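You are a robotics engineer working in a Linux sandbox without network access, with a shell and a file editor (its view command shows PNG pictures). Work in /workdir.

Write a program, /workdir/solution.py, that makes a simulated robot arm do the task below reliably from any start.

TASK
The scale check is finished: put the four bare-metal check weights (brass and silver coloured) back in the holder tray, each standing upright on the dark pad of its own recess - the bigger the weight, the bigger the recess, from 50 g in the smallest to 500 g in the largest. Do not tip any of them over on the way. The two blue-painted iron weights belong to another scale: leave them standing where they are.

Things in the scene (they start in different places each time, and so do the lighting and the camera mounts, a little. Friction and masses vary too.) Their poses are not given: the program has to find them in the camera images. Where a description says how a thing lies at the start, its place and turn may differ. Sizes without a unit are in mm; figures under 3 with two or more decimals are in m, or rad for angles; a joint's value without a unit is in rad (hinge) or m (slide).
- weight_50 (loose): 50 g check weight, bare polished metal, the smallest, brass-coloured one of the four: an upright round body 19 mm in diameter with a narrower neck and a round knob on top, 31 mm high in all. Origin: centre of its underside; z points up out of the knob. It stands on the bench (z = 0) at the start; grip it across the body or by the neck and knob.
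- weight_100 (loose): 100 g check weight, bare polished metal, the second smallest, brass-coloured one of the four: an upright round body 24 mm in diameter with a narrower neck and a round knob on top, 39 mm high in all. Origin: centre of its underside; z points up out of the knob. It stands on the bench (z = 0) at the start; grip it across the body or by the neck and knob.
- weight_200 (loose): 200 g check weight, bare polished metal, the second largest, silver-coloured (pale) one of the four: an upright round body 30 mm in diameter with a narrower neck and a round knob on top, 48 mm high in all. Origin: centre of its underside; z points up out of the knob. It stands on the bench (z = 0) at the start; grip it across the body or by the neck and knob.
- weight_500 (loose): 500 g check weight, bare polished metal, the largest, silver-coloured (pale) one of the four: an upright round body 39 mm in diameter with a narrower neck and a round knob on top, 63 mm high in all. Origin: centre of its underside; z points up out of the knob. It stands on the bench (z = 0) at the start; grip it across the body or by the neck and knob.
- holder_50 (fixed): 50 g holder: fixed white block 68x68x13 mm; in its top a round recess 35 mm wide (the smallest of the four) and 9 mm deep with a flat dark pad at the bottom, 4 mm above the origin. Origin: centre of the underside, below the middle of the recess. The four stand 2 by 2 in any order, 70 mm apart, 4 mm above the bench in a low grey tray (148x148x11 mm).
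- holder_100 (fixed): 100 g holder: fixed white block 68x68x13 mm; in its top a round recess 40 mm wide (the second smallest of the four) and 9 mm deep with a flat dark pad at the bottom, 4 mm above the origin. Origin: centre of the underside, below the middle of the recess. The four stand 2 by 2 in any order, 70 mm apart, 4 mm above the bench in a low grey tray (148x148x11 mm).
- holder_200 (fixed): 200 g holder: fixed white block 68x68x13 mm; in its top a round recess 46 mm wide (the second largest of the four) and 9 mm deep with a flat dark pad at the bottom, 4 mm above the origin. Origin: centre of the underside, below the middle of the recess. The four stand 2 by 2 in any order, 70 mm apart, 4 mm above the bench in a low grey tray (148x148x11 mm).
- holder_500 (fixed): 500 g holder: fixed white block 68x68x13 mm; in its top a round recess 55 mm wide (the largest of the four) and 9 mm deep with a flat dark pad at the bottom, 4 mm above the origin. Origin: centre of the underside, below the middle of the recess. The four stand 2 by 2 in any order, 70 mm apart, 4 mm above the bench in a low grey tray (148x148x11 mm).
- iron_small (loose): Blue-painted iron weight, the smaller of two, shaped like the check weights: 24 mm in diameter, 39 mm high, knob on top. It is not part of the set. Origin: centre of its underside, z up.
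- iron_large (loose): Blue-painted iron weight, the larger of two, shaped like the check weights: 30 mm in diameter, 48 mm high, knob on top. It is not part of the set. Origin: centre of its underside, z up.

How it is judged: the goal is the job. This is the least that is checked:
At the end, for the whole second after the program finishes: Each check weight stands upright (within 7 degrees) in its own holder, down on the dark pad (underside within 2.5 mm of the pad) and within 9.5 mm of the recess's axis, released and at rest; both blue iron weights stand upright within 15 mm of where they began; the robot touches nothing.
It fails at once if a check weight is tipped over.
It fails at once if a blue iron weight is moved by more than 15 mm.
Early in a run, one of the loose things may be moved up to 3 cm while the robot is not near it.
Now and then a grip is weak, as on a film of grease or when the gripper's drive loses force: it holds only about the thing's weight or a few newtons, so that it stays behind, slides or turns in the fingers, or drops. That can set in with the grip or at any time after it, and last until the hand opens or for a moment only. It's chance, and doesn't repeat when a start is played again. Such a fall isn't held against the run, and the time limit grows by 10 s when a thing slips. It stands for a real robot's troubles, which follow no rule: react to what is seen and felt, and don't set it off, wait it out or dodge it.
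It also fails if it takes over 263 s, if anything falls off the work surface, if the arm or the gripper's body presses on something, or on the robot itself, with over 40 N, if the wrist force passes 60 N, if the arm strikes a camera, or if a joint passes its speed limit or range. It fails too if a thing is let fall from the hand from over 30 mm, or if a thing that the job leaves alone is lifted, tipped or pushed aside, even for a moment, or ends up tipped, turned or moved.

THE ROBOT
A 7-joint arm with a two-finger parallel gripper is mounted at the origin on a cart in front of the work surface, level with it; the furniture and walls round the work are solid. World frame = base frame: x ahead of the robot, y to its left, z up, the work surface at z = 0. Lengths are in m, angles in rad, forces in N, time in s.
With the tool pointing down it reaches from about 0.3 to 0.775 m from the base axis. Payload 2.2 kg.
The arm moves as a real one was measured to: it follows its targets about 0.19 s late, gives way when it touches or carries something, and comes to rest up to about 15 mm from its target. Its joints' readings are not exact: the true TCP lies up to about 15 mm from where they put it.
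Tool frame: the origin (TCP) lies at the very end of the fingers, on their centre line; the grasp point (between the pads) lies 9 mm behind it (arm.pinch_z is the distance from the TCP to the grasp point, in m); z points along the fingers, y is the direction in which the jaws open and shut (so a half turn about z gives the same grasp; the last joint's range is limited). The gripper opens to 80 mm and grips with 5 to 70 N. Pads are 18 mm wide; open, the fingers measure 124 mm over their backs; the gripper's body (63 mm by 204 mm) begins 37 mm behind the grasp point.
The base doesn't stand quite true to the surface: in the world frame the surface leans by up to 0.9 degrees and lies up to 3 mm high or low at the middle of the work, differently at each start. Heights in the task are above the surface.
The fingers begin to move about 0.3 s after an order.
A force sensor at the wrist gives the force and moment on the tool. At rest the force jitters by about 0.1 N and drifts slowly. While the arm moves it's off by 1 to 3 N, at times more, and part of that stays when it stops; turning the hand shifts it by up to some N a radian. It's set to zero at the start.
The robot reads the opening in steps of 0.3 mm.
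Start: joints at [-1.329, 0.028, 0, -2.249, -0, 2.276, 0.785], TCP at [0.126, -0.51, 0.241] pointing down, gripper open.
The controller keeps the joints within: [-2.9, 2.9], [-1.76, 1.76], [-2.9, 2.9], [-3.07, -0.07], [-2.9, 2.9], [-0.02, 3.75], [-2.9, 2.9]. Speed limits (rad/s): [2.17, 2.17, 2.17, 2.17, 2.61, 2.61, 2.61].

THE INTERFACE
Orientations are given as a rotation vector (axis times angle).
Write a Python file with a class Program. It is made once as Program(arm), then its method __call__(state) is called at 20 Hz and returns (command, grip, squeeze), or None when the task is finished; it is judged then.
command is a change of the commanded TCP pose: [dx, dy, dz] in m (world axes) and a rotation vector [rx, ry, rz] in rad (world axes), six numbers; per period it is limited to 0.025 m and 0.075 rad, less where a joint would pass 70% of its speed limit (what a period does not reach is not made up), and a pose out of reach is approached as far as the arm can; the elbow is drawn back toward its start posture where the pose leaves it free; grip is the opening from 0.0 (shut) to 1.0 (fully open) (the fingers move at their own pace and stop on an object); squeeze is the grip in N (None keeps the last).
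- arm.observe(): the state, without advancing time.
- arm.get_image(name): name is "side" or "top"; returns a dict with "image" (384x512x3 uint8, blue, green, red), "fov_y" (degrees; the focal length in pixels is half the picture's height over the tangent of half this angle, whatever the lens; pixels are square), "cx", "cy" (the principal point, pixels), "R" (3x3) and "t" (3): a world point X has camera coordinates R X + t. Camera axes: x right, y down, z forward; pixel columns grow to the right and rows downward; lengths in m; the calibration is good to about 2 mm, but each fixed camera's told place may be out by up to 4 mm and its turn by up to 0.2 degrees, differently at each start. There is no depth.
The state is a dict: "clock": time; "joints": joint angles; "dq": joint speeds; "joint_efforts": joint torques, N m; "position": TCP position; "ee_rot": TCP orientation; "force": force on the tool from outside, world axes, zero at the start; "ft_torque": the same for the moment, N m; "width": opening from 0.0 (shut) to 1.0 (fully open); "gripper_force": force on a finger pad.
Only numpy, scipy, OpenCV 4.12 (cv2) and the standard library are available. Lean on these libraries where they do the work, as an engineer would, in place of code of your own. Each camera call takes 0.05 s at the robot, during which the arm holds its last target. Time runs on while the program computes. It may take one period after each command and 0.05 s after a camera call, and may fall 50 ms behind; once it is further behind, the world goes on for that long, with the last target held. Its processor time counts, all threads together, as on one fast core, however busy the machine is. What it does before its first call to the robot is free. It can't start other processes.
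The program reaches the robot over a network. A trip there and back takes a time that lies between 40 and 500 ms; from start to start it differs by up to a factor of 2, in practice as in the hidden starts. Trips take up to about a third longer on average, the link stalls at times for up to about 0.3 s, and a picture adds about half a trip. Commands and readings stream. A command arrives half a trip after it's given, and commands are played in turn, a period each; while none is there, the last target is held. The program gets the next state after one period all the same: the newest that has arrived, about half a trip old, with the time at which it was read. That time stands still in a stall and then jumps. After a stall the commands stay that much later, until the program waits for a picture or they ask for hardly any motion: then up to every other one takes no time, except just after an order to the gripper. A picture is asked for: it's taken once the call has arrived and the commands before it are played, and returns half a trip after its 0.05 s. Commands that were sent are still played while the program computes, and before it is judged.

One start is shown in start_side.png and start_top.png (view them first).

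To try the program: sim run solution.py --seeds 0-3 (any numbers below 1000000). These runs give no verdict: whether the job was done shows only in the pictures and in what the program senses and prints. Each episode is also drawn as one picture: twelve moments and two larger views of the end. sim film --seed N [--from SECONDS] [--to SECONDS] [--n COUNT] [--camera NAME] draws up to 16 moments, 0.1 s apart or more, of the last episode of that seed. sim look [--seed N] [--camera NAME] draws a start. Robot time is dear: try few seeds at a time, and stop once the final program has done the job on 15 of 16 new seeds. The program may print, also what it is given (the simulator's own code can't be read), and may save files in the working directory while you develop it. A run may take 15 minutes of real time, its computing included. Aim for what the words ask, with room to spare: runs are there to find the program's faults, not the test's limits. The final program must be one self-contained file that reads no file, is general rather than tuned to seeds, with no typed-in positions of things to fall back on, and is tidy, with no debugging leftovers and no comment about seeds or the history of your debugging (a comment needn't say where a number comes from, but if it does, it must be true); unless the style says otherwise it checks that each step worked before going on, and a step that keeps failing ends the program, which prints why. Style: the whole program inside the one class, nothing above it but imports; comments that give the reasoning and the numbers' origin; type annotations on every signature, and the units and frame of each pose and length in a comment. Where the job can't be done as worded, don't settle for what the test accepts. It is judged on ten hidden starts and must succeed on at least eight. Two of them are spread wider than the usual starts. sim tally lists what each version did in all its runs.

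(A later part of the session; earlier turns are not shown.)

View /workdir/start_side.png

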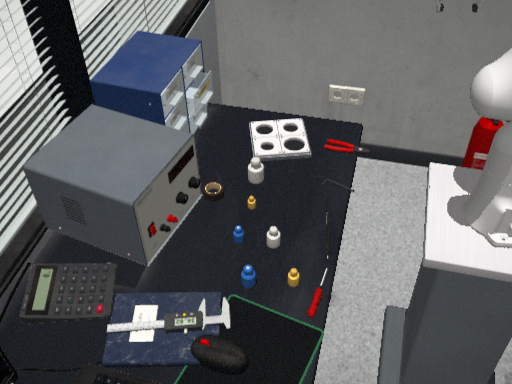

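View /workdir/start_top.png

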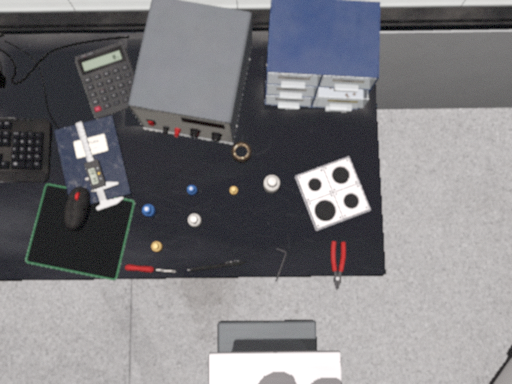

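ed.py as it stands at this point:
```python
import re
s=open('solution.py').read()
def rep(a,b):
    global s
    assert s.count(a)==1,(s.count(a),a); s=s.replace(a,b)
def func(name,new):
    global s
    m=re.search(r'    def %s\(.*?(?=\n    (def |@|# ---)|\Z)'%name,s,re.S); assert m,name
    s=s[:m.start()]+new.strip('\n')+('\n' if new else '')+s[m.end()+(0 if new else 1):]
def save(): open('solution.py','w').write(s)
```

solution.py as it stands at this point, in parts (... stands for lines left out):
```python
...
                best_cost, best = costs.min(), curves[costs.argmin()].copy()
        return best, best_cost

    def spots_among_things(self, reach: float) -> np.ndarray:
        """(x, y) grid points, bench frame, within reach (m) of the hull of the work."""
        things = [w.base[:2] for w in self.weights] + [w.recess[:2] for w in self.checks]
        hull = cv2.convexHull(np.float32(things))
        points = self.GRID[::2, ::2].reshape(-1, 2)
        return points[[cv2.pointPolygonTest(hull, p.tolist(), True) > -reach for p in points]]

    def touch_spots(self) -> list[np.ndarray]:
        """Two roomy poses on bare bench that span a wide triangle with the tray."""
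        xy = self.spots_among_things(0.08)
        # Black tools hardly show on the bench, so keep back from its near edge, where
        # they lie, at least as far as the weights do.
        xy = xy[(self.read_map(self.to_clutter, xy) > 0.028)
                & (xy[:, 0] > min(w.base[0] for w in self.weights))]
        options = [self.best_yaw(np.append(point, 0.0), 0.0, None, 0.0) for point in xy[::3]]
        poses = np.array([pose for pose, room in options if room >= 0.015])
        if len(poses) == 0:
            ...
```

```bash
cd /workdir; cat > e9.py <<'E'
from ed import *
rep('''        xy = self.spots_among_things(0.08)
        # Black tools hardly show on the bench, so keep back from its near edge, where
        # they lie, at least as far as the weights do.
        xy = xy[(self.read_map(self.to_clutter, xy) > 0.028)
                & (xy[:, 0] > min(w.base[0] for w in self.weights))]
''','''        # Black tools hardly show on the bench, so stay inside the rectangle that the
        # weights and the tray span, as well as on what looks bare.
        things = self.things()
        xy = self.spots_among_things(0.08)
        xy = xy[((xy > things.min(0)) & (xy < things.max(0) + 0.01)).all(1)
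                & (self.read_map(self.to_clutter, xy) > 0.028)]
''')
rep('''        things = [w.base[:2] for w in self.weights] + [w.recess[:2] for w in self.checks]
        hull = cv2.convexHull(np.float32(things))
        points = self.GRID[::2, ::2].reshape(-1, 2)
''','''        hull = cv2.convexHull(self.things().astype(np.float32))
        points = self.GRID[::2, ::2].reshape(-1, 2)
        points = points[np.linalg.norm(points, axis=1) < 0.68]  # the arm is not stretched out
''')
rep('''    def spots_among_things''','''    def things(self) -> np.ndarray:
        """(x, y) of all weights and recesses, m, bench frame."""
        return np.array([w.base for w in self.weights] + [w.recess for w in self.checks])[:, :2]

    def spots_among_things''')
rep('xy[::3]','xy[::2]')
save()
E
python3 e9.py; python3 st.py; sed -n 1,470p solution.py
```

```bash
cd /workdir; sed -n '470,$p' solution.py | head -c 29500; awk 'length>100' solution.py
```

```text
tri 351 cm2 [400.   20.    0.    0.  510.  290.    0.  -29.8] minx 399
tri 309 cm2 [440.    0.    0.    9.9 450.  310.    0.   -5. ] minx 438
tri 172 cm2 [430.    0.    0.   64.7 550.  250.    0.   14.9] minx 423
tri 371 cm2 [410.  110.    0.  -89.5 610.  290.    0.    0. ] minx 409
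tri 352 cm2 [430.  -90.    0.  -29.8 500.  280.    0.    0. ] minx 420
tri 231 cm2 [460.  -70.    0.    5.  470.  190.    0.  -54.7] minx 459
tri 343 cm2 [430.  -60.    0.   24.9 570.  280.    0.   34.8] minx 429
tri 208 cm2 [ 450.  -200.     0.     0.   450.   160.     0.   -74.6] minx 436
tri 396 cm2 [410.  300.    0.  -64.7 600.  300.    0.    0. ] minx 407
tri 196 cm2 [450.  240.    0.  -54.7 540.  320.    0.  -34.8] minx 444
tri 170 cm2 [430.  -70.    0.    0.  430.  190.    0.   49.7] minx 420
tri 262 cm2 [460.   40.    0.   39.8 610.  300.    0.    5. ] minx 456
tri 228 cm2 [ 430.  -110.     0.     0.   480.   320.     0.   -19.9] minx 421
tri 289 cm2 [420.  -80.    0.    0.  510.  310.    0.   34.8] minx 412
1 0 (1, 1, 1) 0.0/100% 0.0/100% 0.0/100% 0.0/100% 0.0/100% 0.0/100% 0.0/100% 0.0/100% 0.0/100% 0.0/100% 0.0/100% 0.0/100% 0.0/100% 0.0/100%
from collections.abc import Callable, Generator, Iterable
from dataclasses import dataclass
from functools import cache
from itertools import combinations, permutations
from typing import Any

import cv2
import numpy as np
from scipy.ndimage import distance_transform_edt, map_coordinates
from scipy.optimize import least_squares, linear_sum_assignment
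from scipy.spatial.transform import Rotation


class Program:
    """Put four check weights back into the recesses of their tray.

    A recess leaves 8 mm of play, less than the errors of the arm's readings (15 mm)
    and of the cameras. So the program first fits those errors, from pictures of its
    own fingers and from light touches on the surface. Then it repeats: look, pick a
    weight, carry it low and round the others, and lower it until it is felt to stand.

    Units are m, rad, N and s. Two frames are used:
      world: the arm's base frame, (x, y, z);
      bench: (x, y, h), with world x and y, and h the height above the leaning surface.
    A "pose" is (x, y, h, yaw): the TCP in the bench frame, fingers pointing down, and
    the heading of the tool's x axis. At yaw 0 the jaws open along world y.
    A "pixel" is (column, row).
    """

    Steps = Generator[np.ndarray, None, Any]  # yields one command per period

    class Failure(Exception):
        """The job cannot go on; the message says why."""

    class Slip(Exception):
        """The grip on the weight is failing."""

    @dataclass(eq=False)
    class Weight:
        name: str
        colour: str
        radius: float  # m, of the body
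        height: float  # m, with the knob
        recess_radius: float = 0.0  # m; 0 for the iron weights, which stay put
        mass: float = 0.0  # kg, nominal
        base: np.ndarray | None = None  # centre of the underside, m, bench frame
        recess: np.ndarray | None = None  # centre of its pad, m, bench frame
        tries: int = 0
        felt_pad: bool = False  # whether it was lowered until it stood on its pad

        @property
        def shoulder(self) -> float:
            """Height of the body, m (the ratio is fitted to side pictures)."""
            return 0.64 * self.height

        @property
        def grip_height(self) -> float:
            """TCP above the underside, m.

            The pads take the body's upper part, so that the weight hangs from them and
            the fingertips stay at least 4 mm above the rim of the 9 mm deep recess.
            """
            return 0.5 * self.shoulder + 0.003

        @property
        def squeeze(self) -> float:
            """Grip force, N. Polished metal creeps in the pads, the more the heavier it is."""
            return 40.0 + 50.0 * self.mass

    @dataclass
    class Plan:
        pick: np.ndarray  # pose
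        place: np.ndarray  # pose
        route: np.ndarray  # poses of the carry
        room: float  # m; the hand's clearance at the tighter of pick and place
        cost: float  # risk, as m of carrying over bare bench

    PERIOD = 0.05  # s
    CAMERAS = ("top", "side")

    # The tray, from the task's description: m, heights in the bench frame.
    PAD_H = 0.008
    RIM_H = 0.017
    PITCH = 0.070
    TRAY_HALF = 0.074

    # The Franka Panda's modified DH table: a (m), d (m), alpha (quarter turns).
    # It reproduces this arm's TCP readings from its joint readings.
    LINKS = ((0, 0.333, 0), (0, 0, -1), (0, 0.316, 1), (0.0825, 0, 1),
             (-0.0825, 0.384, -1), (0, 0, 1))

    # One sigma of each fitted error, sized from the limits in the task's description.
    PRIOR = np.array(
        [0.008] * 6  # joints 1-6, rad (joint 7 does not move the TCP)
        + ([0.002] * 3 + [0.003] * 3) * 2  # each camera's turn (rad) and place (m)
        + [0.002, 0.008, 0.008])  # the surface's height (m) and its slopes in x and y
    PIXEL_SIGMA = 0.35  # px
    TOUCH_SIGMA = 0.0005  # m

    PARK = np.array([0.25, -0.38, 0.22])  # bench frame; the arm hides none of the work
    HOVER_H = 0.11  # m; 39 mm above the tallest weight standing in the tray
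    PHOTO_H = 0.045  # m; the hand's body clears every weight even before calibration
    FREE_SPEED = 0.36  # m/s at the peak, under the limit of 0.025 m a period
    CARRY_SPEED = 0.14  # m/s; a dropped weight needs about 0.25 m/s to topple itself
    FEEL_SPEED = 0.012  # m/s; with 0.6 s of delay the target overruns a contact by 7 mm
    TURN_SPEED = 1.1  # rad/s, under the limit of 0.075 rad a period
    TRIM_GAIN = 1.0  # 1/s; well damped with a loop delay of about 0.6 s
    # What to add to the target, as measured on this arm: outward from the base (m), up (m)
    # and pitch (rad). Without it the hand swings 12 mm sideways as it starts to rise.
    RISE_FRICTION = np.array([-0.014, 0.009, 0.033])  # while rising after a descent
    LOAD_SAG = np.array([0.008, 0.016, -0.02])  # per kg carried
    CONTACT_FORCE = 4.5  # N, above the 1 to 3 N that the sensor is off in motion
    MAX_GAP = 0.080  # m between the open pads
    JAW_PLAY = 0.009  # m between each open pad and the weight
    MARGIN = 0.020  # m; clearance beyond this earns a plan nothing more
    SEATED = 0.008  # m off the recess's axis: the play of every weight in its recess
    MAX_TRIES = 4  # per weight

    # Floor plan of the arm's reach, for the distance maps: m, bench frame.
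    CELL = 0.005
    GRID = np.stack(np.meshgrid(np.arange(0.2, 0.9, CELL), np.arange(-0.5, 0.5, CELL),
                                indexing="ij"), -1)

    def __init__(self, arm: Any) -> None:
        self.arm = arm
        self.checks = [self.Weight("500 g", "silver", 0.0195, 0.063, 0.0275, 0.5),
                       self.Weight("200 g", "silver", 0.0150, 0.048, 0.0230, 0.2),
                       self.Weight("100 g", "brass", 0.0120, 0.039, 0.0200, 0.1),
                       self.Weight("50 g", "brass", 0.0095, 0.031, 0.0175, 0.05)]
        self.weights = self.checks + [self.Weight("small iron", "blue", 0.012, 0.039),
                                      self.Weight("large iron", "blue", 0.015, 0.048)]
        self.errors = np.zeros(len(self.PRIOR))  # the calibration, ordered as PRIOR
        self.landmarks: list[tuple[np.ndarray, dict]] = []  # bench point, pixel by camera
        self.sightings: list[tuple[dict, np.ndarray]] = []  # state, the TCP's side pixel
        self.touches: list[tuple[dict, float]] = []  # state at contact, h of the surface
        self.views: dict[str, dict] = {}  # newest picture of each camera
        self.first: dict[str, np.ndarray] = {}  # pictures with the tray still empty
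        self.to_clutter = self.to_furniture = np.ones(self.GRID.shape[:2])  # m
        self.state: dict = {}
        self.stale = 0  # periods since a new reading arrived
        self.goal = np.zeros(4)  # pose
        self.sent = (np.zeros(3), Rotation.identity())  # commanded TCP, world, as read
        self.offset = np.zeros(3)  # m, world: true TCP minus read TCP, smoothed
        self.trim = np.zeros(6)  # m and rad, world: added to the goal against friction
        self.gap = self.MAX_GAP  # ordered opening, m
        self.squeeze = 40.0  # ordered grip force, N
        self.rising = False
        self.load = 0.0  # kg in the hand
        self.lead = np.zeros(3)  # RISE_FRICTION and LOAD_SAG as now applied, smoothed
        self.grip_check: Callable[[], bool] | None = None  # must hold in every period
        self.script = self.run()

    def __call__(self, state: dict) -> tuple[np.ndarray, float, float] | None:
        self.stale = self.stale + 1 if state["clock"] == self.state.get("clock") else 0
        self.state = state
        try:
            command = next(self.script)
        except StopIteration:
            return None
        return command, self.gap / self.MAX_GAP, self.squeeze

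    # ------------------------------------------------------------------ the job

    def run(self) -> Steps:
        rotation = Rotation.from_rotvec(self.state["ee_rot"])
        self.sent = (np.array(self.state["position"]), rotation)
        self.goal = np.append(self.state["position"], rotation.as_euler("ZYX")[0])
        try:
            yield from self.park()
            self.survey()
            yield from self.calibrate()
            while True:
                yield from self.park()
                self.look()
                waiting = [w for w in self.checks if not (self.is_seated(w) and w.felt_pad)]
                if not waiting:
                    print("Done: all four check weights are seen standing in their recesses.")
                    return
                yield from self.transfer(*self.choose_next(waiting))
        except self.Failure as failure:
            print(f"Stopped: {failure}.")

    def is_seated(self, weight: Weight) -> bool:
        return bool(np.linalg.norm(weight.base - weight.recess) < self.SEATED)

    def transfer(self, weight: Weight, plan: Plan) -> Steps:
        """One try at moving a weight; the next look tells what came of it."""
        weight.tries += 1
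        if weight.tries > self.MAX_TRIES:
            raise self.Failure(f"the {weight.name} weight is not settled in its recess "
                               f"after {self.MAX_TRIES} tries")
        if plan.room < -0.005:  # the clearances err on the safe side by about this much
            raise self.Failure(f"there is no room for the hand at the {weight.name} weight")
        # A weight leaning on the rim can look seated. So one that was not felt to land
        # at the pad's height is lifted and set down once more.
        second_landing = self.is_seated(weight)
        weight.felt_pad = False
        if (yield from self.grasp(weight, plan.pick)):
            self.load, self.grip_check = weight.mass, lambda: self.is_firm(weight)
            try:
                yield from self.move_to_height(plan.route[0, 2], 0.05)
                yield from self.settle(0.004)
                yield from self.glide(plan.route, self.CARRY_SPEED)
                yield from self.wait(0.3)
                yield from self.move_to_height(self.RIM_H + weight.shoulder + 0.001, 0.05)
                yield from self.settle(0.0025)
                early = yield from self.set_down(weight, self.PAD_H, self.FEEL_SPEED)
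                weight.felt_pad = abs(early) < 0.004 or second_landing
            except self.Slip:
                yield from self.recover(weight, plan)
            self.load, self.grip_check = 0.0, None
            yield from self.wait(0.3)  # the surface takes over the load before the fingers open
        yield from self.move_fingers(2 * (weight.radius + self.JAW_PLAY))
        if self.state["width"] * self.MAX_GAP < 2 * weight.radius + 0.004:
            raise self.Failure(f"the fingers do not let go of the {weight.name} weight")
        yield from self.rise()

    def grasp(self, weight: Weight, pick: np.ndarray) -> Steps:
        """Close the fingers on the weight's body at a pose; returns whether they did."""
        seen = self.sight_weights()
        self.gap, self.squeeze = 2 * (weight.radius + self.JAW_PLAY), weight.squeeze
        yield from self.travel(pick)
        yield from self.wait(0.5)
        # Something may have been moved since the look, and from here the side camera
        # still sees under the hand. 2.5 px are about 6 mm.
        self.views["side"] = self.arm.get_image("side")
        for other, (pixel, score) in self.sight_weights().items():
            before, old_score = seen[other]
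            if min(score, old_score) > 0.65 and np.linalg.norm(pixel - before) > 2.5:
                print(f"The {other.name} weight has moved; looking again.")
                return False
        yield from self.move_to_height(weight.base[2] + weight.height + 0.006, 0.12)
        yield from self.settle(0.002)
        if (yield from self.descend(pick[2], 0.025)):
            print(f"The fingers met something on the way down to the {weight.name} weight.")
            return False
        yield from self.settle(0.0015)
        yield from self.move_fingers(0.0)
        if not self.is_firm(weight):
            print(f"The fingers have no firm hold on the body of the {weight.name} weight.")
            return False
        return True

    def is_firm(self, weight: Weight) -> bool:
        """Whether the pads press on the weight's body with most of the ordered force."""
        return self.holds_body(weight) and self.state["gripper_force"] > 0.7 * self.squeeze

    def holds_body(self, weight: Weight) -> bool:
        """Whether the opening fits the body; the knob is at least 7 mm narrower.

        On the body, the opening reads 1 to 2 mm less than its diameter.
        """
        return -0.0045 < self.state["width"] * self.MAX_GAP - 2 * weight.radius < 0.002

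    def set_down(self, weight: Weight, floor: float, speed: float) -> Steps:
        """Lower the weight onto h = floor (m); returns how much early (m) it landed."""
        standing = floor + weight.grip_height
        # A weak grip lets the fingers slide on down, so feel well past that height.
        if not (yield from self.descend(standing - 0.045, speed)):
            raise self.Failure(f"the {weight.name} weight met no surface to stand on")
        return self.goal[2] - standing

    def recover(self, weight: Weight, plan: Plan) -> Steps:
        """The grip is failing: stand the weight on the nearest safe place on the route."""
        print(f"The grip on the {weight.name} weight is failing.")
        # Once the weight has gone, the shut fingers must not come down on its knob.
        self.grip_check = lambda: self.state["width"] * self.MAX_GAP > 0.4 * weight.radius
        here = np.linalg.norm(plan.route[:, :2] - self.goal[:2], axis=1).argmin()
        ahead = plan.route[here:].copy()
        ahead[:, 2] = weight.grip_height
        beside = [np.linalg.norm(ahead[:, :2] - w.base[:2], axis=1) - w.radius - weight.radius
                  for w in self.weights if w is not weight]
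        safe = ((self.read_map(self.to_clutter, ahead[:, :2]) > weight.radius + 0.008)
                & (self.clearance(ahead, 2 * (weight.radius + self.JAW_PLAY), weight) > 0.008)
                & (np.min(beside, 0) > 0.02))
        if here == 0:  # still over the place it stood on
            stop, floor = 0, weight.base[2]
        elif safe.any():
            stop, floor = safe.argmax(), 0.0
        else:
            stop, floor = len(ahead) - 1, self.PAD_H
        try:
            yield from self.wait(0.4)
            if stop > 0:
                ahead[:, 2] = self.goal[2]
                if not self.holds_body(weight):  # it hangs lower now, by its knob
                    ahead[:, 2] += weight.height - weight.shoulder
                    yield from self.move_to_height(ahead[0, 2], 0.05)
                yield from self.glide(ahead[1:stop + 1], self.CARRY_SPEED)
            if floor > 0:
                yield from self.settle(0.004)
            yield from self.set_down(weight, floor, 2 * self.FEEL_SPEED)
        except self.Slip:
            print(f"The {weight.name} weight has slipped out of the fingers.")

    # -------------------------------------------------------------- calibration

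    def calibrate(self) -> Steps:
        """Touch the surface and show the fingers to the side camera, across the work."""
        self.gap = 0.0
        centre = self.tray_centre()
        tray_touch, _ = self.best_yaw(np.append(centre, self.RIM_H), 0.0, None, 0.0)
        yield from self.touch(tray_touch)
        # The rest takes the fingers down among the weights, which may have been moved.
        yield from self.park()
        self.survey()
        # Pictures on the way out; with them the hand is sure enough of its place to touch
        # the bench between the weights on the way back.
        for pose in sorted(self.photo_spots(), key=lambda pose: pose[1]):
            yield from self.show_fingers(pose)
        if len(self.sightings) < 2:
            raise self.Failure("the side camera could not make out the fingers")
        for pose in sorted(self.touch_spots(), key=lambda pose: -pose[1]):
            yield from self.touch(pose)
        # A misread picture shows as a misfit; 2 px are 5 to 7 mm on the bench.
        if max(np.abs(self.project("side", self.true_tcp(state)) - pixel).max()
               for state, pixel in self.sightings) > 2.0:
            raise self.Failure("the pictures of the fingers do not agree with each other")

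    def touch(self, pose: np.ndarray) -> Steps:
        """Feel for the surface that is expected at a pose."""
        # Before the first touch the arm's 15 mm and the surface's lean are both unknown.
        doubt = 0.012 if self.touches else 0.024
        yield from self.travel(pose)
        yield from self.move_to_height(pose[2] + doubt, 0.12)
        yield from self.wait(0.5)
        if not (yield from self.descend(pose[2] - doubt - 0.015, self.FEEL_SPEED)):
            raise self.Failure("the fingers did not feel the surface where it should be")
        self.touches.append((self.state, pose[2]))
        yield from self.rise()
        self.fit_errors()

    def show_fingers(self, pose: np.ndarray) -> Steps:
        """Find the shut fingers in the side picture, against the dark bench."""
        yield from self.travel(pose)
        yield from self.move_to_height(pose[2], 0.15)
        yield from self.wait(0.7)
        self.views["side"] = self.arm.get_image("side")
        yield from self.wait(0.1)
        pixel, score = self.find_fingers(self.state)
        if score > 0.45:
            self.sightings.append((self.state, pixel))
        yield from self.rise()
        self.fit_errors()

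    def fit_errors(self) -> None:
        """Adjust joints, cameras and surface together to all that was seen and felt."""
        count = len(self.PRIOR)
        heights = np.array([point[2] for point, _ in self.landmarks])
        seen = {name: [(i, pixels[name]) for i, (_, pixels) in enumerate(self.landmarks)
                       if name in pixels] for name in self.CAMERAS}
        shown = [(s["position"], self.jacobian(s), pixel) for s, pixel in self.sightings]
        felt = [(s["position"], self.jacobian(s), h) for s, h in self.touches]

        def residuals(values: np.ndarray) -> np.ndarray:
            self.errors = values[:count]
            points = self.to_world(np.c_[values[count:].reshape(-1, 2), heights])
            parts = [self.errors / self.PRIOR]
            for name, pairs in seen.items():
                rows, pixels = zip(*pairs)
                miss = self.project(name, points[list(rows)]) - pixels
                parts.append(miss.ravel() / self.PIXEL_SIGMA)
            for position, jacobian, pixel in shown:
                tcp = position + jacobian @ self.errors[:6]
                parts.append((self.project("side", tcp) - pixel) / self.PIXEL_SIGMA)
            for position, jacobian, h in felt:
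                tcp = position + jacobian @ self.errors[:6]
                parts.append([(tcp[2] - self.surface_z(tcp) - h) / self.TOUCH_SIGMA])
            return np.concatenate(parts)

        start = np.concatenate([self.errors] + [point[:2] for point, _ in self.landmarks])
        fit = least_squares(residuals, start, loss="soft_l1", f_scale=2.0, x_scale=0.003,
                            ftol=1e-4, max_nfev=15)
        self.errors = fit.x[:count]
        # The landmarks are the very arrays that the weights hold, so these move along.
        for (point, _), xy in zip(self.landmarks, fit.x[count:].reshape(-1, 2)):
            point[:2] = xy

    def jacobian(self, state: dict) -> np.ndarray:
        """TCP shift (m, world) per rad of joints 1-6."""
        origin, frame, columns = np.zeros(3), np.eye(3), []
        for (a, d, alpha), angle in zip(self.LINKS, state["joints"]):
            origin = origin + a * frame[:, 0]
            frame = frame @ Rotation.from_euler("XZ", [alpha * np.pi / 2, angle]).as_matrix()
            origin = origin + d * frame[:, 2]
            columns.append(np.cross(frame[:, 2], state["position"] - origin))
        return np.array(columns).T

    def true_tcp(self, state: dict) -> np.ndarray:
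        """The TCP (m, world) with the fitted joint errors taken out."""
        return state["position"] + self.jacobian(state) @ self.errors[:6]

    def surface_z(self, points: np.ndarray) -> np.ndarray:
        """World z (m) of the surface under points; it leans about x = 0.5 m, y = 0."""
        level, slope_x, slope_y = self.errors[-3:]
        return level + slope_x * (points[..., 0] - 0.5) + slope_y * points[..., 1]

    def to_world(self, points: np.ndarray) -> np.ndarray:
        """Bench-frame points in the world frame, m."""
        world = np.array(points, float)
        world[..., 2] += self.surface_z(world)
        return world

    def camera(self, name: str) -> tuple[np.ndarray, np.ndarray, float, np.ndarray]:
        """Corrected R, t (m), focal length (px) and principal point (pixel)."""
        view, start = self.views[name], 6 + 6 * self.CAMERAS.index(name)
        turn = cv2.Rodrigues(self.errors[start:start + 3])[0]
        focal = view["image"].shape[0] / 2 / np.tan(np.radians(view["fov_y"]) / 2)
        return (turn @ view["R"], turn @ view["t"] + self.errors[start + 3:start + 6],
                focal, np.array([view["cx"], view["cy"]]))

    def project(self, name: str, points: np.ndarray) -> np.ndarray:
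        """Pixels of world points (m)."""
        rotation, shift, focal, centre = self.camera(name)
        local = points @ rotation.T + shift
        return centre + focal * local[..., :2] / local[..., 2:]

    def pixels(self, name: str, points: np.ndarray) -> np.ndarray:
        """Pixels of bench-frame points (m)."""
        return self.project(name, self.to_world(points))

    def unproject(self, name: str, pixel: np.ndarray, h: float) -> np.ndarray:
        """The bench-frame point at height h (m) that a pixel shows."""
        rotation, shift, focal, centre = self.camera(name)
        eye, ray = -rotation.T @ shift, rotation.T @ np.append((pixel - centre) / focal, 1)
        above = [p[2] - self.surface_z(p) - h for p in (eye, eye + ray)]
        return np.append((eye + ray * above[0] / (above[0] - above[1]))[:2], h)

    # ------------------------------------------------------------------- vision

    def take_pictures(self) -> None:
        self.views = {name: self.arm.get_image(name) for name in self.CAMERAS}

    def survey(self) -> None:
        """With the tray still empty, find the tray, the weights and the free space."""
        for _ in range(3):
            self.take_pictures()
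            self.landmarks = self.find_recesses()
            found = self.find_on_bench() if self.landmarks else {}
            if len(found) == len(self.weights):
                break
        else:
            missing = [w.name + " weight" for w in self.weights if w not in found]
            raise self.Failure("could not find the "
                               + (", ".join(missing) if self.landmarks else "tray"))
        for weight, landmark in found.items():
            weight.base = landmark[0]
            self.landmarks.append(landmark)
        self.first = {name: view["image"] for name, view in self.views.items()}
        self.fit_errors()
        self.map_free_space()

    def look(self) -> None:
        """Find every weight again, on the bench or in the tray."""
        for _ in range(3):
            self.take_pictures()
            bases = {w: landmark[0] for w, landmark in self.find_on_bench().items()}
            in_tray = [w for w in self.checks if w not in bases]
            # Those known to be seated go first, so that they explain their own pixels.
            for weight in sorted(in_tray, key=lambda w: not w.felt_pad):
                base = self.find_in_tray(weight, bases)
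                if base is not None:
                    bases[weight] = base
            missing = [w.name for w in self.weights if w not in bases]
            if not missing:
                for weight, base in bases.items():
                    weight.base = base
                return
        raise self.Failure(f"the {', '.join(missing)} weight is not seen standing upright")
```

```text

    @staticmethod
    def ring(radius: float, h: float) -> np.ndarray:
        """Points (m) of a level circle about the vertical axis."""
        angles = np.linspace(0, 2 * np.pi, 24, endpoint=False)
        return np.c_[radius * np.cos(angles), radius * np.sin(angles), np.full(24, h)]

    def outline(self, name: str, weight: Weight, base: np.ndarray) -> list[np.ndarray]:
        """Pixel sets whose hulls make up a weight standing at base (m, bench frame)."""
        # The knob is a flattened ball, 0.6 of the body across, as fitted to side pictures.
        wide, tall = 0.6 * weight.radius, 0.35 * weight.radius
        body = [self.ring(weight.radius, h) for h in (0.0, weight.shoulder)]
        knob = [self.ring(wide * np.cos(a), weight.height - tall + tall * np.sin(a))
                for a in (-0.8, 0.0, 0.5, 1.0)]
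        return [self.pixels(name, base + np.vstack(part)) for part in (body, knob)]

    def tray_outline(self, name: str, margin: float) -> np.ndarray:
        """A pixel set whose hull is the tray, widened by a margin (m)."""
        xy = self.GRID[self.tray_distance(self.GRID) < margin]
        return self.pixels(name, np.vstack([np.c_[xy, np.full(len(xy), h)]
                                            for h in (0.0, self.RIM_H)]))

    @staticmethod
    def paint(canvas: np.ndarray, shapes: Iterable[np.ndarray], value: float) -> None:
        """Fill the hull of each pixel set, with corners placed to 1/16 px."""
        for shape in shapes:
            hull = cv2.convexHull(np.round(shape * 16).astype(np.int32))
            cv2.fillConvexPoly(canvas, hull, value, shift=4)

    @staticmethod
    def sample(image: np.ndarray, pixels: np.ndarray) -> np.ndarray:
        return map_coordinates(image, [pixels[..., 1], pixels[..., 0]], order=1)

    def match(self, cover: np.ndarray, shapes: list[np.ndarray], reach: int,
              ignore: Iterable[np.ndarray] = ()) -> tuple[np.ndarray, float]:
        """Slide a silhouette up to `reach` px over a 0..1 map; returns shift and score.

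        The score is the mean inside the silhouette less the mean in a 2 px border
        round it: 1 for a perfect fit, less for a blob of another size or shape.
        """
        zoom, points = 6, np.vstack(shapes)
        low = np.floor(points.min(0)) - 3
        size = (np.ceil(points.max(0)) + 4 - low).astype(int)
        inside = np.zeros(size[::-1] * zoom, np.uint8)
        self.paint(inside, [(s - low + 0.5) * zoom - 0.5 for s in shapes], 1)
        disc = cv2.getStructuringElement(cv2.MORPH_ELLIPSE, (4 * zoom + 1,) * 2)
        border = cv2.dilate(inside, disc) - inside
        for mask in (inside, border):
            self.paint(mask, [(s - low + 0.5) * zoom - 0.5 for s in ignore], 0)
        kernel = (inside / inside.sum() - border / border.sum()).astype(np.float32)
        patch = cv2.getRectSubPix(cover, (size + 2 * reach).tolist(),
                                  (low + (size - 1) / 2).tolist())
        patch = cv2.resize(patch, None, fx=zoom, fy=zoom)
        _, score, _, best = cv2.minMaxLoc(cv2.matchTemplate(patch, kernel, cv2.TM_CCORR))
        return np.array(best) / zoom - reach, score

    def colour_maps(self, name: str) -> dict[str, np.ndarray]:
        """How far each pixel (0..1) is covered by a small thing of each colour."""
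        image = self.views[name]["image"].astype(np.float32)
        # Most of the well-lit background is grey, which gives the tint of the light.
        lit = image[(image.min(2) > 60) & (image.max(2) < 245)][::20]
        image /= np.median(lit / lit.mean(1, keepdims=True), 0)
        # An opening wider than any weight leaves the bench, with its glare and shadows.
        bench = cv2.morphologyEx(cv2.blur(image, (3, 3)), cv2.MORPH_OPEN, np.ones((25, 25)))
        excess = image - bench
        level = excess.max(2) - 6  # the opening follows the noise's troughs
        # An edge lies at half the brightness next to it, be that side lit or shaded.
        cover = level / np.maximum(cv2.dilate(level, np.ones((3, 3))), 40)
        cover = np.clip(2 * cover - 0.5, 0, 1)
        blue, green, red = cv2.split(cv2.GaussianBlur(excess, (0, 0), 1.2))
        peak = np.maximum(np.maximum(blue, red), 10)
        return {"brass": cover * (np.minimum(red, green) - blue > 0.22 * peak),
                "blue": cover * (blue - red > 0.25 * peak),
                "silver": cover * (np.abs(blue - red) < 0.25 * peak)}

    def find_recesses(self) -> list[tuple[np.ndarray, dict]]:
        """Find four dark discs in a 70 mm square; returns them as landmarks."""
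        grey = self.views["top"]["image"].min(2)
        depth = (self.PAD_H + self.RIM_H) / 2
        square = self.PITCH * np.sqrt([1, 1, 1, 1, 2, 2])
        for level in (150, 180, 120, 90):  # glare and dim light move the best threshold
            contours, _ = cv2.findContours((grey < level).astype(np.uint8), cv2.RETR_LIST,
                                           cv2.CHAIN_APPROX_NONE)
            discs = []
            for contour in contours:
                pixel, radius = cv2.minEnclosingCircle(contour)
                area = cv2.contourArea(contour)
                if 4 < radius < 15 and area > 0.7 * np.pi * radius ** 2:
                    discs.append((area, self.unproject("top", np.array(pixel), depth)))
            for four in combinations(sorted(discs, key=lambda disc: -disc[0]), 4):
                sides = [np.linalg.norm(a[1] - b[1]) for a, b in combinations(four, 2)]
                if np.abs(np.sort(sides) - square).max() < 0.006:
                    for weight, (_, point) in zip(self.checks, four):
                        weight.recess = np.append(point[:2], self.PAD_H)
                    return [self.sight_recess(weight) for weight in self.checks]
        return []

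    def sight_recess(self, weight: Weight) -> tuple[np.ndarray, dict]:
        """Locate a recess by the part of its pad that shows through its opening."""
        pixels = {}
        for name in self.CAMERAS:
            pad, rim = (self.pixels(name, weight.recess + self.ring(weight.recess_radius, h))
                        .astype(np.float32) for h in (0.0, self.RIM_H - self.PAD_H))
            shape = cv2.intersectConvexConvex(pad, rim)[1].reshape(-1, 2)
            grey = self.views[name]["image"].min(2).astype(np.float32)
            centre = self.pixels(name, weight.recess)
            dark, white = np.percentile(cv2.getRectSubPix(grey, (21, 21), centre.tolist()),
                                        (10, 90))
            cover = np.clip(1.5 - 2.5 * (grey - dark) / max(white - dark, 1), 0, 1)
            shift, score = self.match(cover.astype(np.float32), [shape], 6)
            if score > 0.7 or name == "top":
                pixels[name] = centre + shift
        return weight.recess, pixels

    def find_on_bench(self) -> dict[Weight, tuple[np.ndarray, dict]]:
        """Find the weights that stand on the bench, as landmarks."""
        maps = {name: self.colour_maps(name) for name in self.CAMERAS}
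        # Keep a silver weight that stands close by from merging with the white tray.
        self.paint(maps["top"]["silver"], [self.tray_outline("top", 0.003)], 0)
        found = {}
        for colour, cover in maps["top"].items():
            # Blobs of a weight's size (8 to 16 px across) within the arm's reach.
            blobs = cv2.GaussianBlur(cover, (0, 0), 3.5) - cv2.GaussianBlur(cover, (0, 0), 7)
            peaks = (blobs == cv2.dilate(blobs, np.ones((9, 9)))) & (blobs > 0.15)
            spots = [self.unproject("top", pixel, 0.02) * (1, 1, 0)
                     for pixel in np.argwhere(peaks)[:, ::-1]]
            spots = [spot for spot in spots if 0.3 < np.hypot(*spot[:2]) < 0.78
                     and self.tray_distance(spot[:2]) > 0
                     and self.read_map(self.to_furniture, spot[None, :2])[0] > 0]
            kinds = [w for w in self.weights if w.colour == colour and not w.felt_pad]
            if not kinds or not spots:
                continue
            fits = [[self.sight_weight(w, spot, maps) for spot in spots] for w in kinds]
            scores = np.array([[score for score, _ in row] for row in fits])
            for i, j in zip(*linear_sum_assignment(scores, maximize=True)):
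                if scores[i, j] > 0:
                    found[kinds[i]] = fits[i][j][1]
        return found

    def sight_weight(self, weight: Weight, spot: np.ndarray,
                     maps: dict) -> tuple[float, tuple[np.ndarray, dict]]:
        """Test for a weight upright near a spot (m, bench frame): score and landmark."""
        shift, top = self.match(maps["top"][weight.colour],
                                self.outline("top", weight, spot), 3)
        pixels = {"top": self.pixels("top", spot) + shift}
        base = self.unproject("top", pixels["top"], 0.0)
        if top < 0.63:  # weights score over 0.7, the best-fitting clutter under 0.6
            return 0.0, (base, pixels)
        shift, side = self.match(maps["side"][weight.colour],
                                 self.outline("side", weight, base), 6)
        # From the side a weight may be partly hidden, or merge with one behind it.
        if side > 0.63:
            pixels["side"] = self.pixels("side", base) + shift
        # A weight that is still where it was last seen has first claim on the blob.
        stayed = weight.base is not None and np.linalg.norm(base - weight.base) < 0.005
        return top + side + 0.5 * stayed, (base, pixels)

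    def sight_weights(self) -> dict[Weight, tuple[np.ndarray, float]]:
        """Side-view shift (px) and score of each bench weight, within 3 cm of its place."""
        maps = self.colour_maps("side")
        return {w: self.match(maps[w.colour], self.outline("side", w, w.base), 14)
                for w in self.weights if w.base[2] == 0}

    def find_in_tray(self, weight: Weight, others: dict) -> np.ndarray | None:
        """Where a weight stands in or on the tray (m, bench frame), if it does.

        Silver hardly shows on white, so this goes by what has changed since the tray
        was empty. `others` gives the bases of the other weights, whose pixels are skipped.
        """
        steps = np.arange(-0.1, 0.1, 0.001)
        xy = self.tray_centre() + np.stack(np.meshgrid(steps, steps), -1).reshape(-1, 2)
        xy = xy[self.tray_distance(xy) < 0]
        tray = np.c_[xy, np.full(len(xy), self.RIM_H)]
        if weight.felt_pad:  # so that it is not confused with a newcomer
            xy = xy[np.linalg.norm(xy - weight.recess[:2], axis=1) < 0.015]
        sunk = np.any([np.linalg.norm(xy - w.recess[:2], axis=1)
                       < w.recess_radius - weight.radius + 0.002 for w in self.checks], 0)
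        bases = np.c_[xy, np.where(sunk, self.PAD_H, self.RIM_H)]
        scores = np.zeros(len(bases))
        for name in self.CAMERAS:
            now, then = (i.astype(np.float32) for i in (self.views[name]["image"],
                                                        self.first[name]))
            white = np.percentile(self.sample(then.max(2), self.pixels(name, tray)), 75)
            # Over a dark pad a weight must show brighter; over white a pale one need not
            # show at all. Noise alone changes a pixel by up to about 12 grey levels.
            brighter = np.clip(((now - then).max(2) - 12) / 25, 0, 1)
            changed = np.clip((np.abs(now - then).max(2) - 12) / 25, 0, 1)
            evidence = np.where(then.max(2) < 0.4 * white, 2 * brighter - 1, changed - 0.2)
            evidence = evidence.astype(np.float32)
            for other, base in others.items():
                self.paint(evidence, self.outline(name, other, base), 0)
            origin = self.pixels(name, weight.recess) - 30
            kernel = np.zeros((61 * 4, 61 * 4), np.float32)
            self.paint(kernel, [(s - origin + 0.5) * 4 - 0.5
                                for s in self.outline(name, weight, weight.recess)], 1)
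            kernel = cv2.resize(kernel, (61, 61), interpolation=cv2.INTER_AREA)
            scores += self.sample(cv2.filter2D(evidence, -1, kernel / kernel.sum()),
                                  self.pixels(name, bases)) / 2
        return bases[scores.argmax()] if scores.max() > 0.15 else None

    def find_fingers(self, state: dict) -> tuple[np.ndarray, float]:
        """The TCP's pixel in the side picture, and the score of the match."""
        tcp = self.true_tcp(state)
        axes = Rotation.from_rotvec(state["ee_rot"]).as_matrix()
        rotation, shift, _, _ = self.camera("side")
        near = np.sign(axes[:, 0] @ (-rotation.T @ shift - tcp))

        def face(corners: list[tuple[float, float]], side: int) -> np.ndarray:
            """Pixels of (outward, upward) points, m, on the fingers' near face."""
            local = np.array([(near * 0.009, side * y, -z) for y, z in corners])
            return self.project("side", tcp + local @ axes.T)

        # The grey part of a finger behind its black pad, measured in side pictures.
        tip = [(0.0095, 0.0), (0.0145, 0.0), (0.0155, 0.015), (0.0090, 0.015)]
        shank = [(0.0090, 0.015), (0.0155, 0.015), (0.0255, 0.036), (0.0080, 0.036)]
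        body = [(-0.05, 0.033), (0.05, 0.033), (0.05, 0.06), (-0.05, 0.06)]
        shapes = [face(part, side) for part in (tip, shank) for side in (-1, 1)]
        shift, score = self.match(self.colour_maps("side")["silver"], shapes, 12,
                                  [face(body, 1)])
        return self.project("side", tcp) + shift, score

    def map_free_space(self) -> None:
        """Build the maps of distance to clutter on the bench and to tall furniture."""
        clear = {}
        for name in self.CAMERAS:
            # Bare bench is the edgeless region that the weights stand in. The slopes
            # that noise makes on it seldom reach 3.5 times their median.
            grey = cv2.GaussianBlur(self.first[name].max(2).astype(np.float32), (0, 0), 1.0)
            slope = np.hypot(cv2.Sobel(grey, -1, 1, 0), cv2.Sobel(grey, -1, 0, 1))
            around = np.vstack([w.base + self.ring(0.045, 0.0) for w in self.weights])
            columns, rows = self.pixels(name, around).astype(int).T
            smooth = slope < 3.5 * np.median(slope[rows, columns])
            smooth = cv2.erode(smooth.astype(np.uint8), np.ones((3, 3)))
            labels = cv2.connectedComponents(smooth, connectivity=4)[1]
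            bench = np.bincount(labels[rows, columns])[1:].argmax() + 1
            clear[name] = cv2.dilate((labels == bench).astype(np.float32), np.ones((5, 5)))
            for weight in self.weights:  # these are tracked on their own
                self.paint(clear[name], [(s - s.mean(0)) * 1.8 + s.mean(0) for s in
                                         self.outline(name, weight, weight.base)], 1)

        def shows_clear(name: str, h: float) -> np.ndarray:
            points = np.dstack([self.GRID, np.full(self.GRID.shape[:2], h)])
            return self.sample(clear[name], self.pixels(name, points)) > 0.5

        floor = shows_clear("top", 0.0)
        self.to_clutter = distance_transform_edt(floor) * self.CELL
        for name in self.CAMERAS:
            self.paint(clear[name], [self.tray_outline(name, 0.012)], 1)
        # Space at the height of the hand's body is empty if either camera sees the
        # bench through it. Off the bench's near edge and its two ends nothing stands.
        hidden = np.any([~shows_clear("top", h) & ~shows_clear("side", h)
                         for h in (0.065, 0.10)], 0)
        low, high = self.GRID[floor].min(0) + 0.04, self.GRID[floor].max(0) - 0.04
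        hidden &= (self.GRID > low).all(-1) & (self.GRID[..., 1] < high[1])
        hidden = cv2.morphologyEx(hidden.astype(np.uint8), cv2.MORPH_OPEN, np.ones((7, 7)))
        self.to_furniture = (distance_transform_edt(1 - hidden)
                             - distance_transform_edt(hidden)) * self.CELL

    # ----------------------------------------------------------------- planning

    def tray_centre(self) -> np.ndarray:
        """(x, y), m, bench frame."""
        return np.mean([w.recess[:2] for w in self.checks], 0)

    def tray_distance(self, xy: np.ndarray) -> np.ndarray:
        """How far (m) points of the bench frame lie outside the tray; negative on it."""
        centre = self.tray_centre()
        # The recesses lie on the diagonals; four times their bearings all agree.
        diagonal = np.angle(sum(complex(*(w.recess[:2] - centre)) ** 4
                                for w in self.checks)) / 4
        local = ((xy - centre) @ [1, 1j]) * np.exp(-1j * (diagonal + np.pi / 4))
        return np.maximum(np.abs(local.real), np.abs(local.imag)) - self.TRAY_HALF

    def read_map(self, distances: np.ndarray, xy: np.ndarray) -> np.ndarray:
        cells = np.moveaxis((xy - self.GRID[0, 0]) / self.CELL, -1, 0)
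        return map_coordinates(distances, cells, order=1, mode="nearest")

    def clearance(self, poses: np.ndarray, gap: float, skip: Weight | None) -> np.ndarray:
        """Least distance (m) from the hand, open by gap (m), to weights and furniture."""
        xy, h, yaw = poses[..., :2], poses[..., 2], poses[..., 3]
        across = np.stack([np.cos(yaw), np.sin(yaw)], -1)
        along = np.stack([-np.sin(yaw), np.cos(yaw)], -1)
        # The hand as boxes: half sizes across and along the jaws, underside above the TCP.
        boxes = ((0.009, gap / 2 + 0.015, 0.0), (0.010, gap / 2 + 0.020, 0.014),
                 (0.011, gap / 2 + 0.026, 0.024), (0.032, 0.104, 0.046))
        room = [self.read_map(self.to_furniture, xy + along * s) - 0.030
                for s in (-0.085, -0.04, 0.0, 0.04, 0.085)]
        for weight in self.weights:
            if weight is skip:
                continue
            x, y = (np.abs(((weight.base[:2] - xy) * axis).sum(-1)) for axis in (across, along))
            for half_x, half_y, underside in boxes:
                beside = np.hypot(np.maximum(x - half_x, 0), np.maximum(y - half_y, 0))
                for radius, top in ((weight.radius, weight.shoulder),
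                                    (0.6 * weight.radius, weight.height)):
                    room.append(np.maximum(beside - radius,
                                           h + underside - weight.base[2] - top))
        # Joint 7 ends at 2.9 rad; it reads about 0.79 + bearing - yaw.
        room.append(np.where(np.arctan2(xy[..., 1], xy[..., 0]) - yaw < 1.95, 1.0, -1.0))
        return np.min(room, 0)

    def best_yaw(self, point: np.ndarray, gap: float, skip: Weight | None,
                 liked: float) -> tuple[np.ndarray, float]:
        """The roomiest pose with the TCP at a point (bench frame), and its clearance (m)."""
        yaws = np.radians(np.arange(-90, 91, 5))
        poses = np.c_[np.tile(point, (len(yaws), 1)), yaws]
        room = np.minimum(self.clearance(poses, gap, skip), self.MARGIN)
        best = np.argmax(room - 0.001 * np.abs(yaws - liked))
        return poses[best], room[best]

    def grasp_pose(self, weight: Weight, base: np.ndarray,
                   liked: float) -> tuple[np.ndarray, float]:
        """Pose and clearance (m) for the open hand round a weight standing at base."""
        return self.best_yaw(base + (0, 0, weight.grip_height),
                             2 * (weight.radius + self.JAW_PLAY), weight, liked)

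    def choose_next(self, waiting: list[Weight]) -> tuple[Weight, Plan]:
        """The first weight, and its plan, of the order that is least risky in all."""
        actual = {w: w.base for w in waiting}

        @cache
        def plan(weight: Program.Weight, moved: frozenset) -> Program.Plan:
            for other in moved:
                other.base = other.recess
            result = self.plan_transfer(weight)
            for other in moved:
                other.base = actual[other]
            return result

        def cost(order: tuple) -> float:
            return sum(plan(w, frozenset(order[:i])).cost for i, w in enumerate(order))

        first = min(permutations(waiting), key=cost)[0]
        return first, plan(first, frozenset())

    def plan_transfer(self, weight: Weight) -> Plan:
        place, place_room = self.grasp_pose(weight, weight.recess, 0.0)
        pick, pick_room = self.grasp_pose(weight, weight.base, place[3])
        route, cost = self.plan_carry(weight, pick, place)
        # A grasp with no room to spare counts like 8 m of carrying, 10 mm of room like 2 m.
        cost += sum(8 * (1 - room / self.MARGIN) ** 2 for room in (pick_room, place_room))
        return self.Plan(pick, place, route, min(pick_room, place_room), cost)

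    def plan_carry(self, weight: Weight, pick: np.ndarray,
                   place: np.ndarray) -> tuple[np.ndarray, float]:
        """Poses of a level curve from above the pick to above the place, and its cost.

        A weight can slip at any time, so the curve stays low and, as far as it can,
        over bare bench and away from the other weights.
        """
        t = np.linspace(0, 1, 32)[:, None]
        bends = np.random.default_rng(0).normal(size=(2, 250, 1, 4)) * (0.11, 0.11, 0, 0)
        bends *= np.linspace(0, 1, 250)[:, None, None]
        curves = (pick + t * (place - pick)
                  + 3 * t * (1 - t) * ((1 - t) * bends[0] + t * bends[1]))
        xy = curves[..., :2]
        lengths = np.linalg.norm(np.gradient(xy, axis=1), axis=-1)
        others = [w for w in self.weights if w is not weight]
        beside = np.array([np.linalg.norm(xy - w.base[:2], axis=-1) - w.radius - weight.radius
                           for w in others])
        tops = np.array([w.base[2] + w.height for w in others])[:, None, None]
        off_bench = self.read_map(self.to_clutter, xy) < weight.radius
        off_tray = self.tray_distance(xy) > weight.radius + 0.015
        risk = (1 + 3 * off_bench + 6 * (off_bench & off_tray)
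                + 10 * np.clip(1 - beside.min(0) / self.MARGIN, 0, 2))
        # The lowest TCP: a weight that has slid to its shoulder still clears the rim,
        # and the fingers pass over one that has dropped to the bench.
        lowest = max(self.RIM_H + 0.006 + weight.shoulder, weight.height + 0.005,
                     pick[2] + 0.012)
        best_cost, best = np.inf, None
        for extra in (0.0, 0.015, 0.03, 0.05):
            curves[..., 2] = lowest + extra
            under = lowest + extra - weight.grip_height - tops
            room = np.minimum(self.clearance(curves, 2 * weight.radius, weight),
                              np.maximum(beside, under).min(0))
            tight = np.maximum(0.014 - room, 0)  # friction alone strays by about 6 mm
            costs = (risk * lengths).sum(1) + 15 * extra + 200 * tight.max(1) + 20 * tight.sum(1)
            if costs.min() < best_cost:
                best_cost, best = costs.min(), curves[costs.argmin()].copy()
        return best, best_cost

    def things(self) -> np.ndarray:
        """(x, y) of all weights and recesses, m, bench frame."""
        return np.array([w.base for w in self.weights] + [w.recess for w in self.checks])[:, :2]

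    def spots_among_things(self, reach: float) -> np.ndarray:
        """(x, y) grid points, bench frame, within reach (m) of the hull of the work."""
        hull = cv2.convexHull(self.things().astype(np.float32))
        points = self.GRID[::2, ::2].reshape(-1, 2)
        points = points[np.linalg.norm(points, axis=1) < 0.68]  # the arm is not stretched out
        return points[[cv2.pointPolygonTest(hull, p.tolist(), True) > -reach for p in points]]

    def touch_spots(self) -> list[np.ndarray]:
        """Two roomy poses on bare bench that span a wide triangle with the tray."""
        # Black tools hardly show on the bench, so stay inside the rectangle that the
        # weights and the tray span, as well as on what looks bare.
        things = self.things()
        xy = self.spots_among_things(0.08)
        xy = xy[((xy > things.min(0)) & (xy < things.max(0) + 0.01)).all(1)
                & (self.read_map(self.to_clutter, xy) > 0.028)]
        options = [self.best_yaw(np.append(point, 0.0), 0.0, None, 0.0) for point in xy[::2]]
        poses = np.array([pose for pose, room in options if room >= 0.015])
        if len(poses) == 0:
            raise self.Failure("there is no free place to touch the bench")
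        arms = poses[:, :2] - self.tray_centre()
        areas = np.abs(np.outer(arms[:, 0], arms[:, 1]) - np.outer(arms[:, 1], arms[:, 0]))
        return list(poses[list(np.unravel_index(areas.argmax(), areas.shape))])

    def photo_spots(self) -> list[np.ndarray]:
        """Poses, spread over the work, where the side camera sees fingers on bare bench."""
        rotation, shift, _, _ = self.camera("side")
        xy = self.spots_among_things(0.06)
        sight = xy - (-rotation.T @ shift)[:2]
        poses = np.c_[xy, np.full(len(xy), self.PHOTO_H), np.arctan2(sight[:, 1], sight[:, 0])]
        # The shut fingers fill about 26 x 14 px above the TCP's pixel; add 4 px all round.
        grey = self.views["side"]["image"].max(2)
        bench = np.median(self.sample(grey, self.pixels("side", poses[:, :3])))
        backdrop = cv2.blur((grey < bench + 30).astype(np.float32), (35, 25))
        backdrop = self.sample(backdrop, self.pixels("side", poses[:, :3]) - (0, 4))
        room = self.clearance(poses, 0.0, None)
        poses = poses[(backdrop > 0.97) & (room > 0.025)]
        if len(poses) == 0:
            raise self.Failure("there is no free place to show the fingers to the camera")
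        chosen = [poses[np.linalg.norm(poses[:, :2] - self.tray_centre(), axis=1).argmin()]]
        for _ in range(2):
            apart = np.min([np.linalg.norm(poses[:, :2] - c[:2], axis=1) for c in chosen], 0)
            chosen.append(poses[apart.argmax()])
        return chosen

    # ------------------------------------------------------------------- motion

    def goal_rotation(self) -> Rotation:
        return Rotation.from_euler("ZX", [self.goal[3], np.pi])

    def miss(self) -> np.ndarray:
        """Goal minus true TCP pose: m and rad, world."""
        shift = self.to_world(self.goal[:3]) - self.state["position"] - self.offset
        turn = self.goal_rotation() * Rotation.from_rotvec(self.state["ee_rot"]).inv()
        return np.append(shift, turn.as_rotvec())

    def tick(self, trimmed: Iterable[float] = (0,) * 6) -> Steps:
        """One period toward the goal, integrating the miss on the flagged axes."""
        if self.grip_check is not None and not self.grip_check():
            raise self.Slip
        self.offset += 0.3 * (self.jacobian(self.state) @ self.errors[:6] - self.offset)
        self.lead += 0.3 * (self.rising * self.RISE_FRICTION + self.load * self.LOAD_SAG
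                            - self.lead)
        if not self.stale:
            self.trim += self.TRIM_GAIN * self.PERIOD * self.miss() * trimmed
            # The arm rests at most 15 mm off; more than that would be pressing on something.
            self.trim = np.clip(self.trim, *np.outer([-1, 1], [0.018] * 3 + [0.04] * 3))
        x, y = self.goal[:2] / np.linalg.norm(self.goal[:2])
        out, up, pitch = self.lead
        extra = self.trim + (out * x, out * y, up, -pitch * y, pitch * x, 0)
        position = self.to_world(self.goal[:3]) - self.offset + extra[:3]
        rotation = Rotation.from_rotvec(extra[3:]) * self.goal_rotation()
        command = np.append(position - self.sent[0], (rotation * self.sent[1].inv()).as_rotvec())
        self.sent = (position, rotation)
        yield command

    def wait(self, seconds: float) -> Steps:
        for _ in range(round(seconds / self.PERIOD)):
            yield from self.tick()

    def glide(self, poses: Iterable, speed: float) -> Steps:
        """Move through poses, starting and ending softly, at a peak speed in m/s."""
        corners = np.vstack([self.goal, *poses])
        path = np.vstack([np.linspace(a, b, 8) for a, b in zip(corners, corners[1:])])
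        steps = np.diff(path, axis=0)
        # The controller drops what it cannot reach in a period, so the hand's turn, that
        # of joint 1 and that of joint 7, which makes up the difference, are all limited.
        swing = np.diff(np.arctan2(path[:, 1], path[:, 0]))
        turns = np.abs([steps[:, 3], swing, steps[:, 3] - swing]).max(0)
        seconds = np.maximum(np.linalg.norm(steps[:, :3], axis=1) / speed,
                             turns / self.TURN_SPEED)
        marks = np.append(0, np.cumsum(seconds + 1e-9))
        # Speed ramps up over 0.4 s and down again.
        count = int(np.ceil(marks[-1] / self.PERIOD))
        progress = np.cumsum(np.convolve(np.ones(count), np.ones(8)))
        sideways = np.linalg.norm(path[-1, :2] - path[0, :2]) > 0.02
        if sideways:
            self.rising = False
        # A carry is level, so its height can be trimmed on the way despite the lag.
        carry = np.array([0, 0, sideways and self.load > 0, 0, 0, 0])
        for mark in progress / progress[-1] * marks[-1]:
            self.goal = np.array([np.interp(mark, marks, column) for column in path.T])
            if sideways:  # friction will leave another miss at the new place
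                self.trim *= np.where(carry, 1.0, 0.9)
            yield from self.tick(carry)

    def move_to_height(self, h: float, speed: float) -> Steps:
        """Go straight up or down to h (m) at speed (m/s)."""
        self.rising = bool(h > self.goal[2])
        y
```

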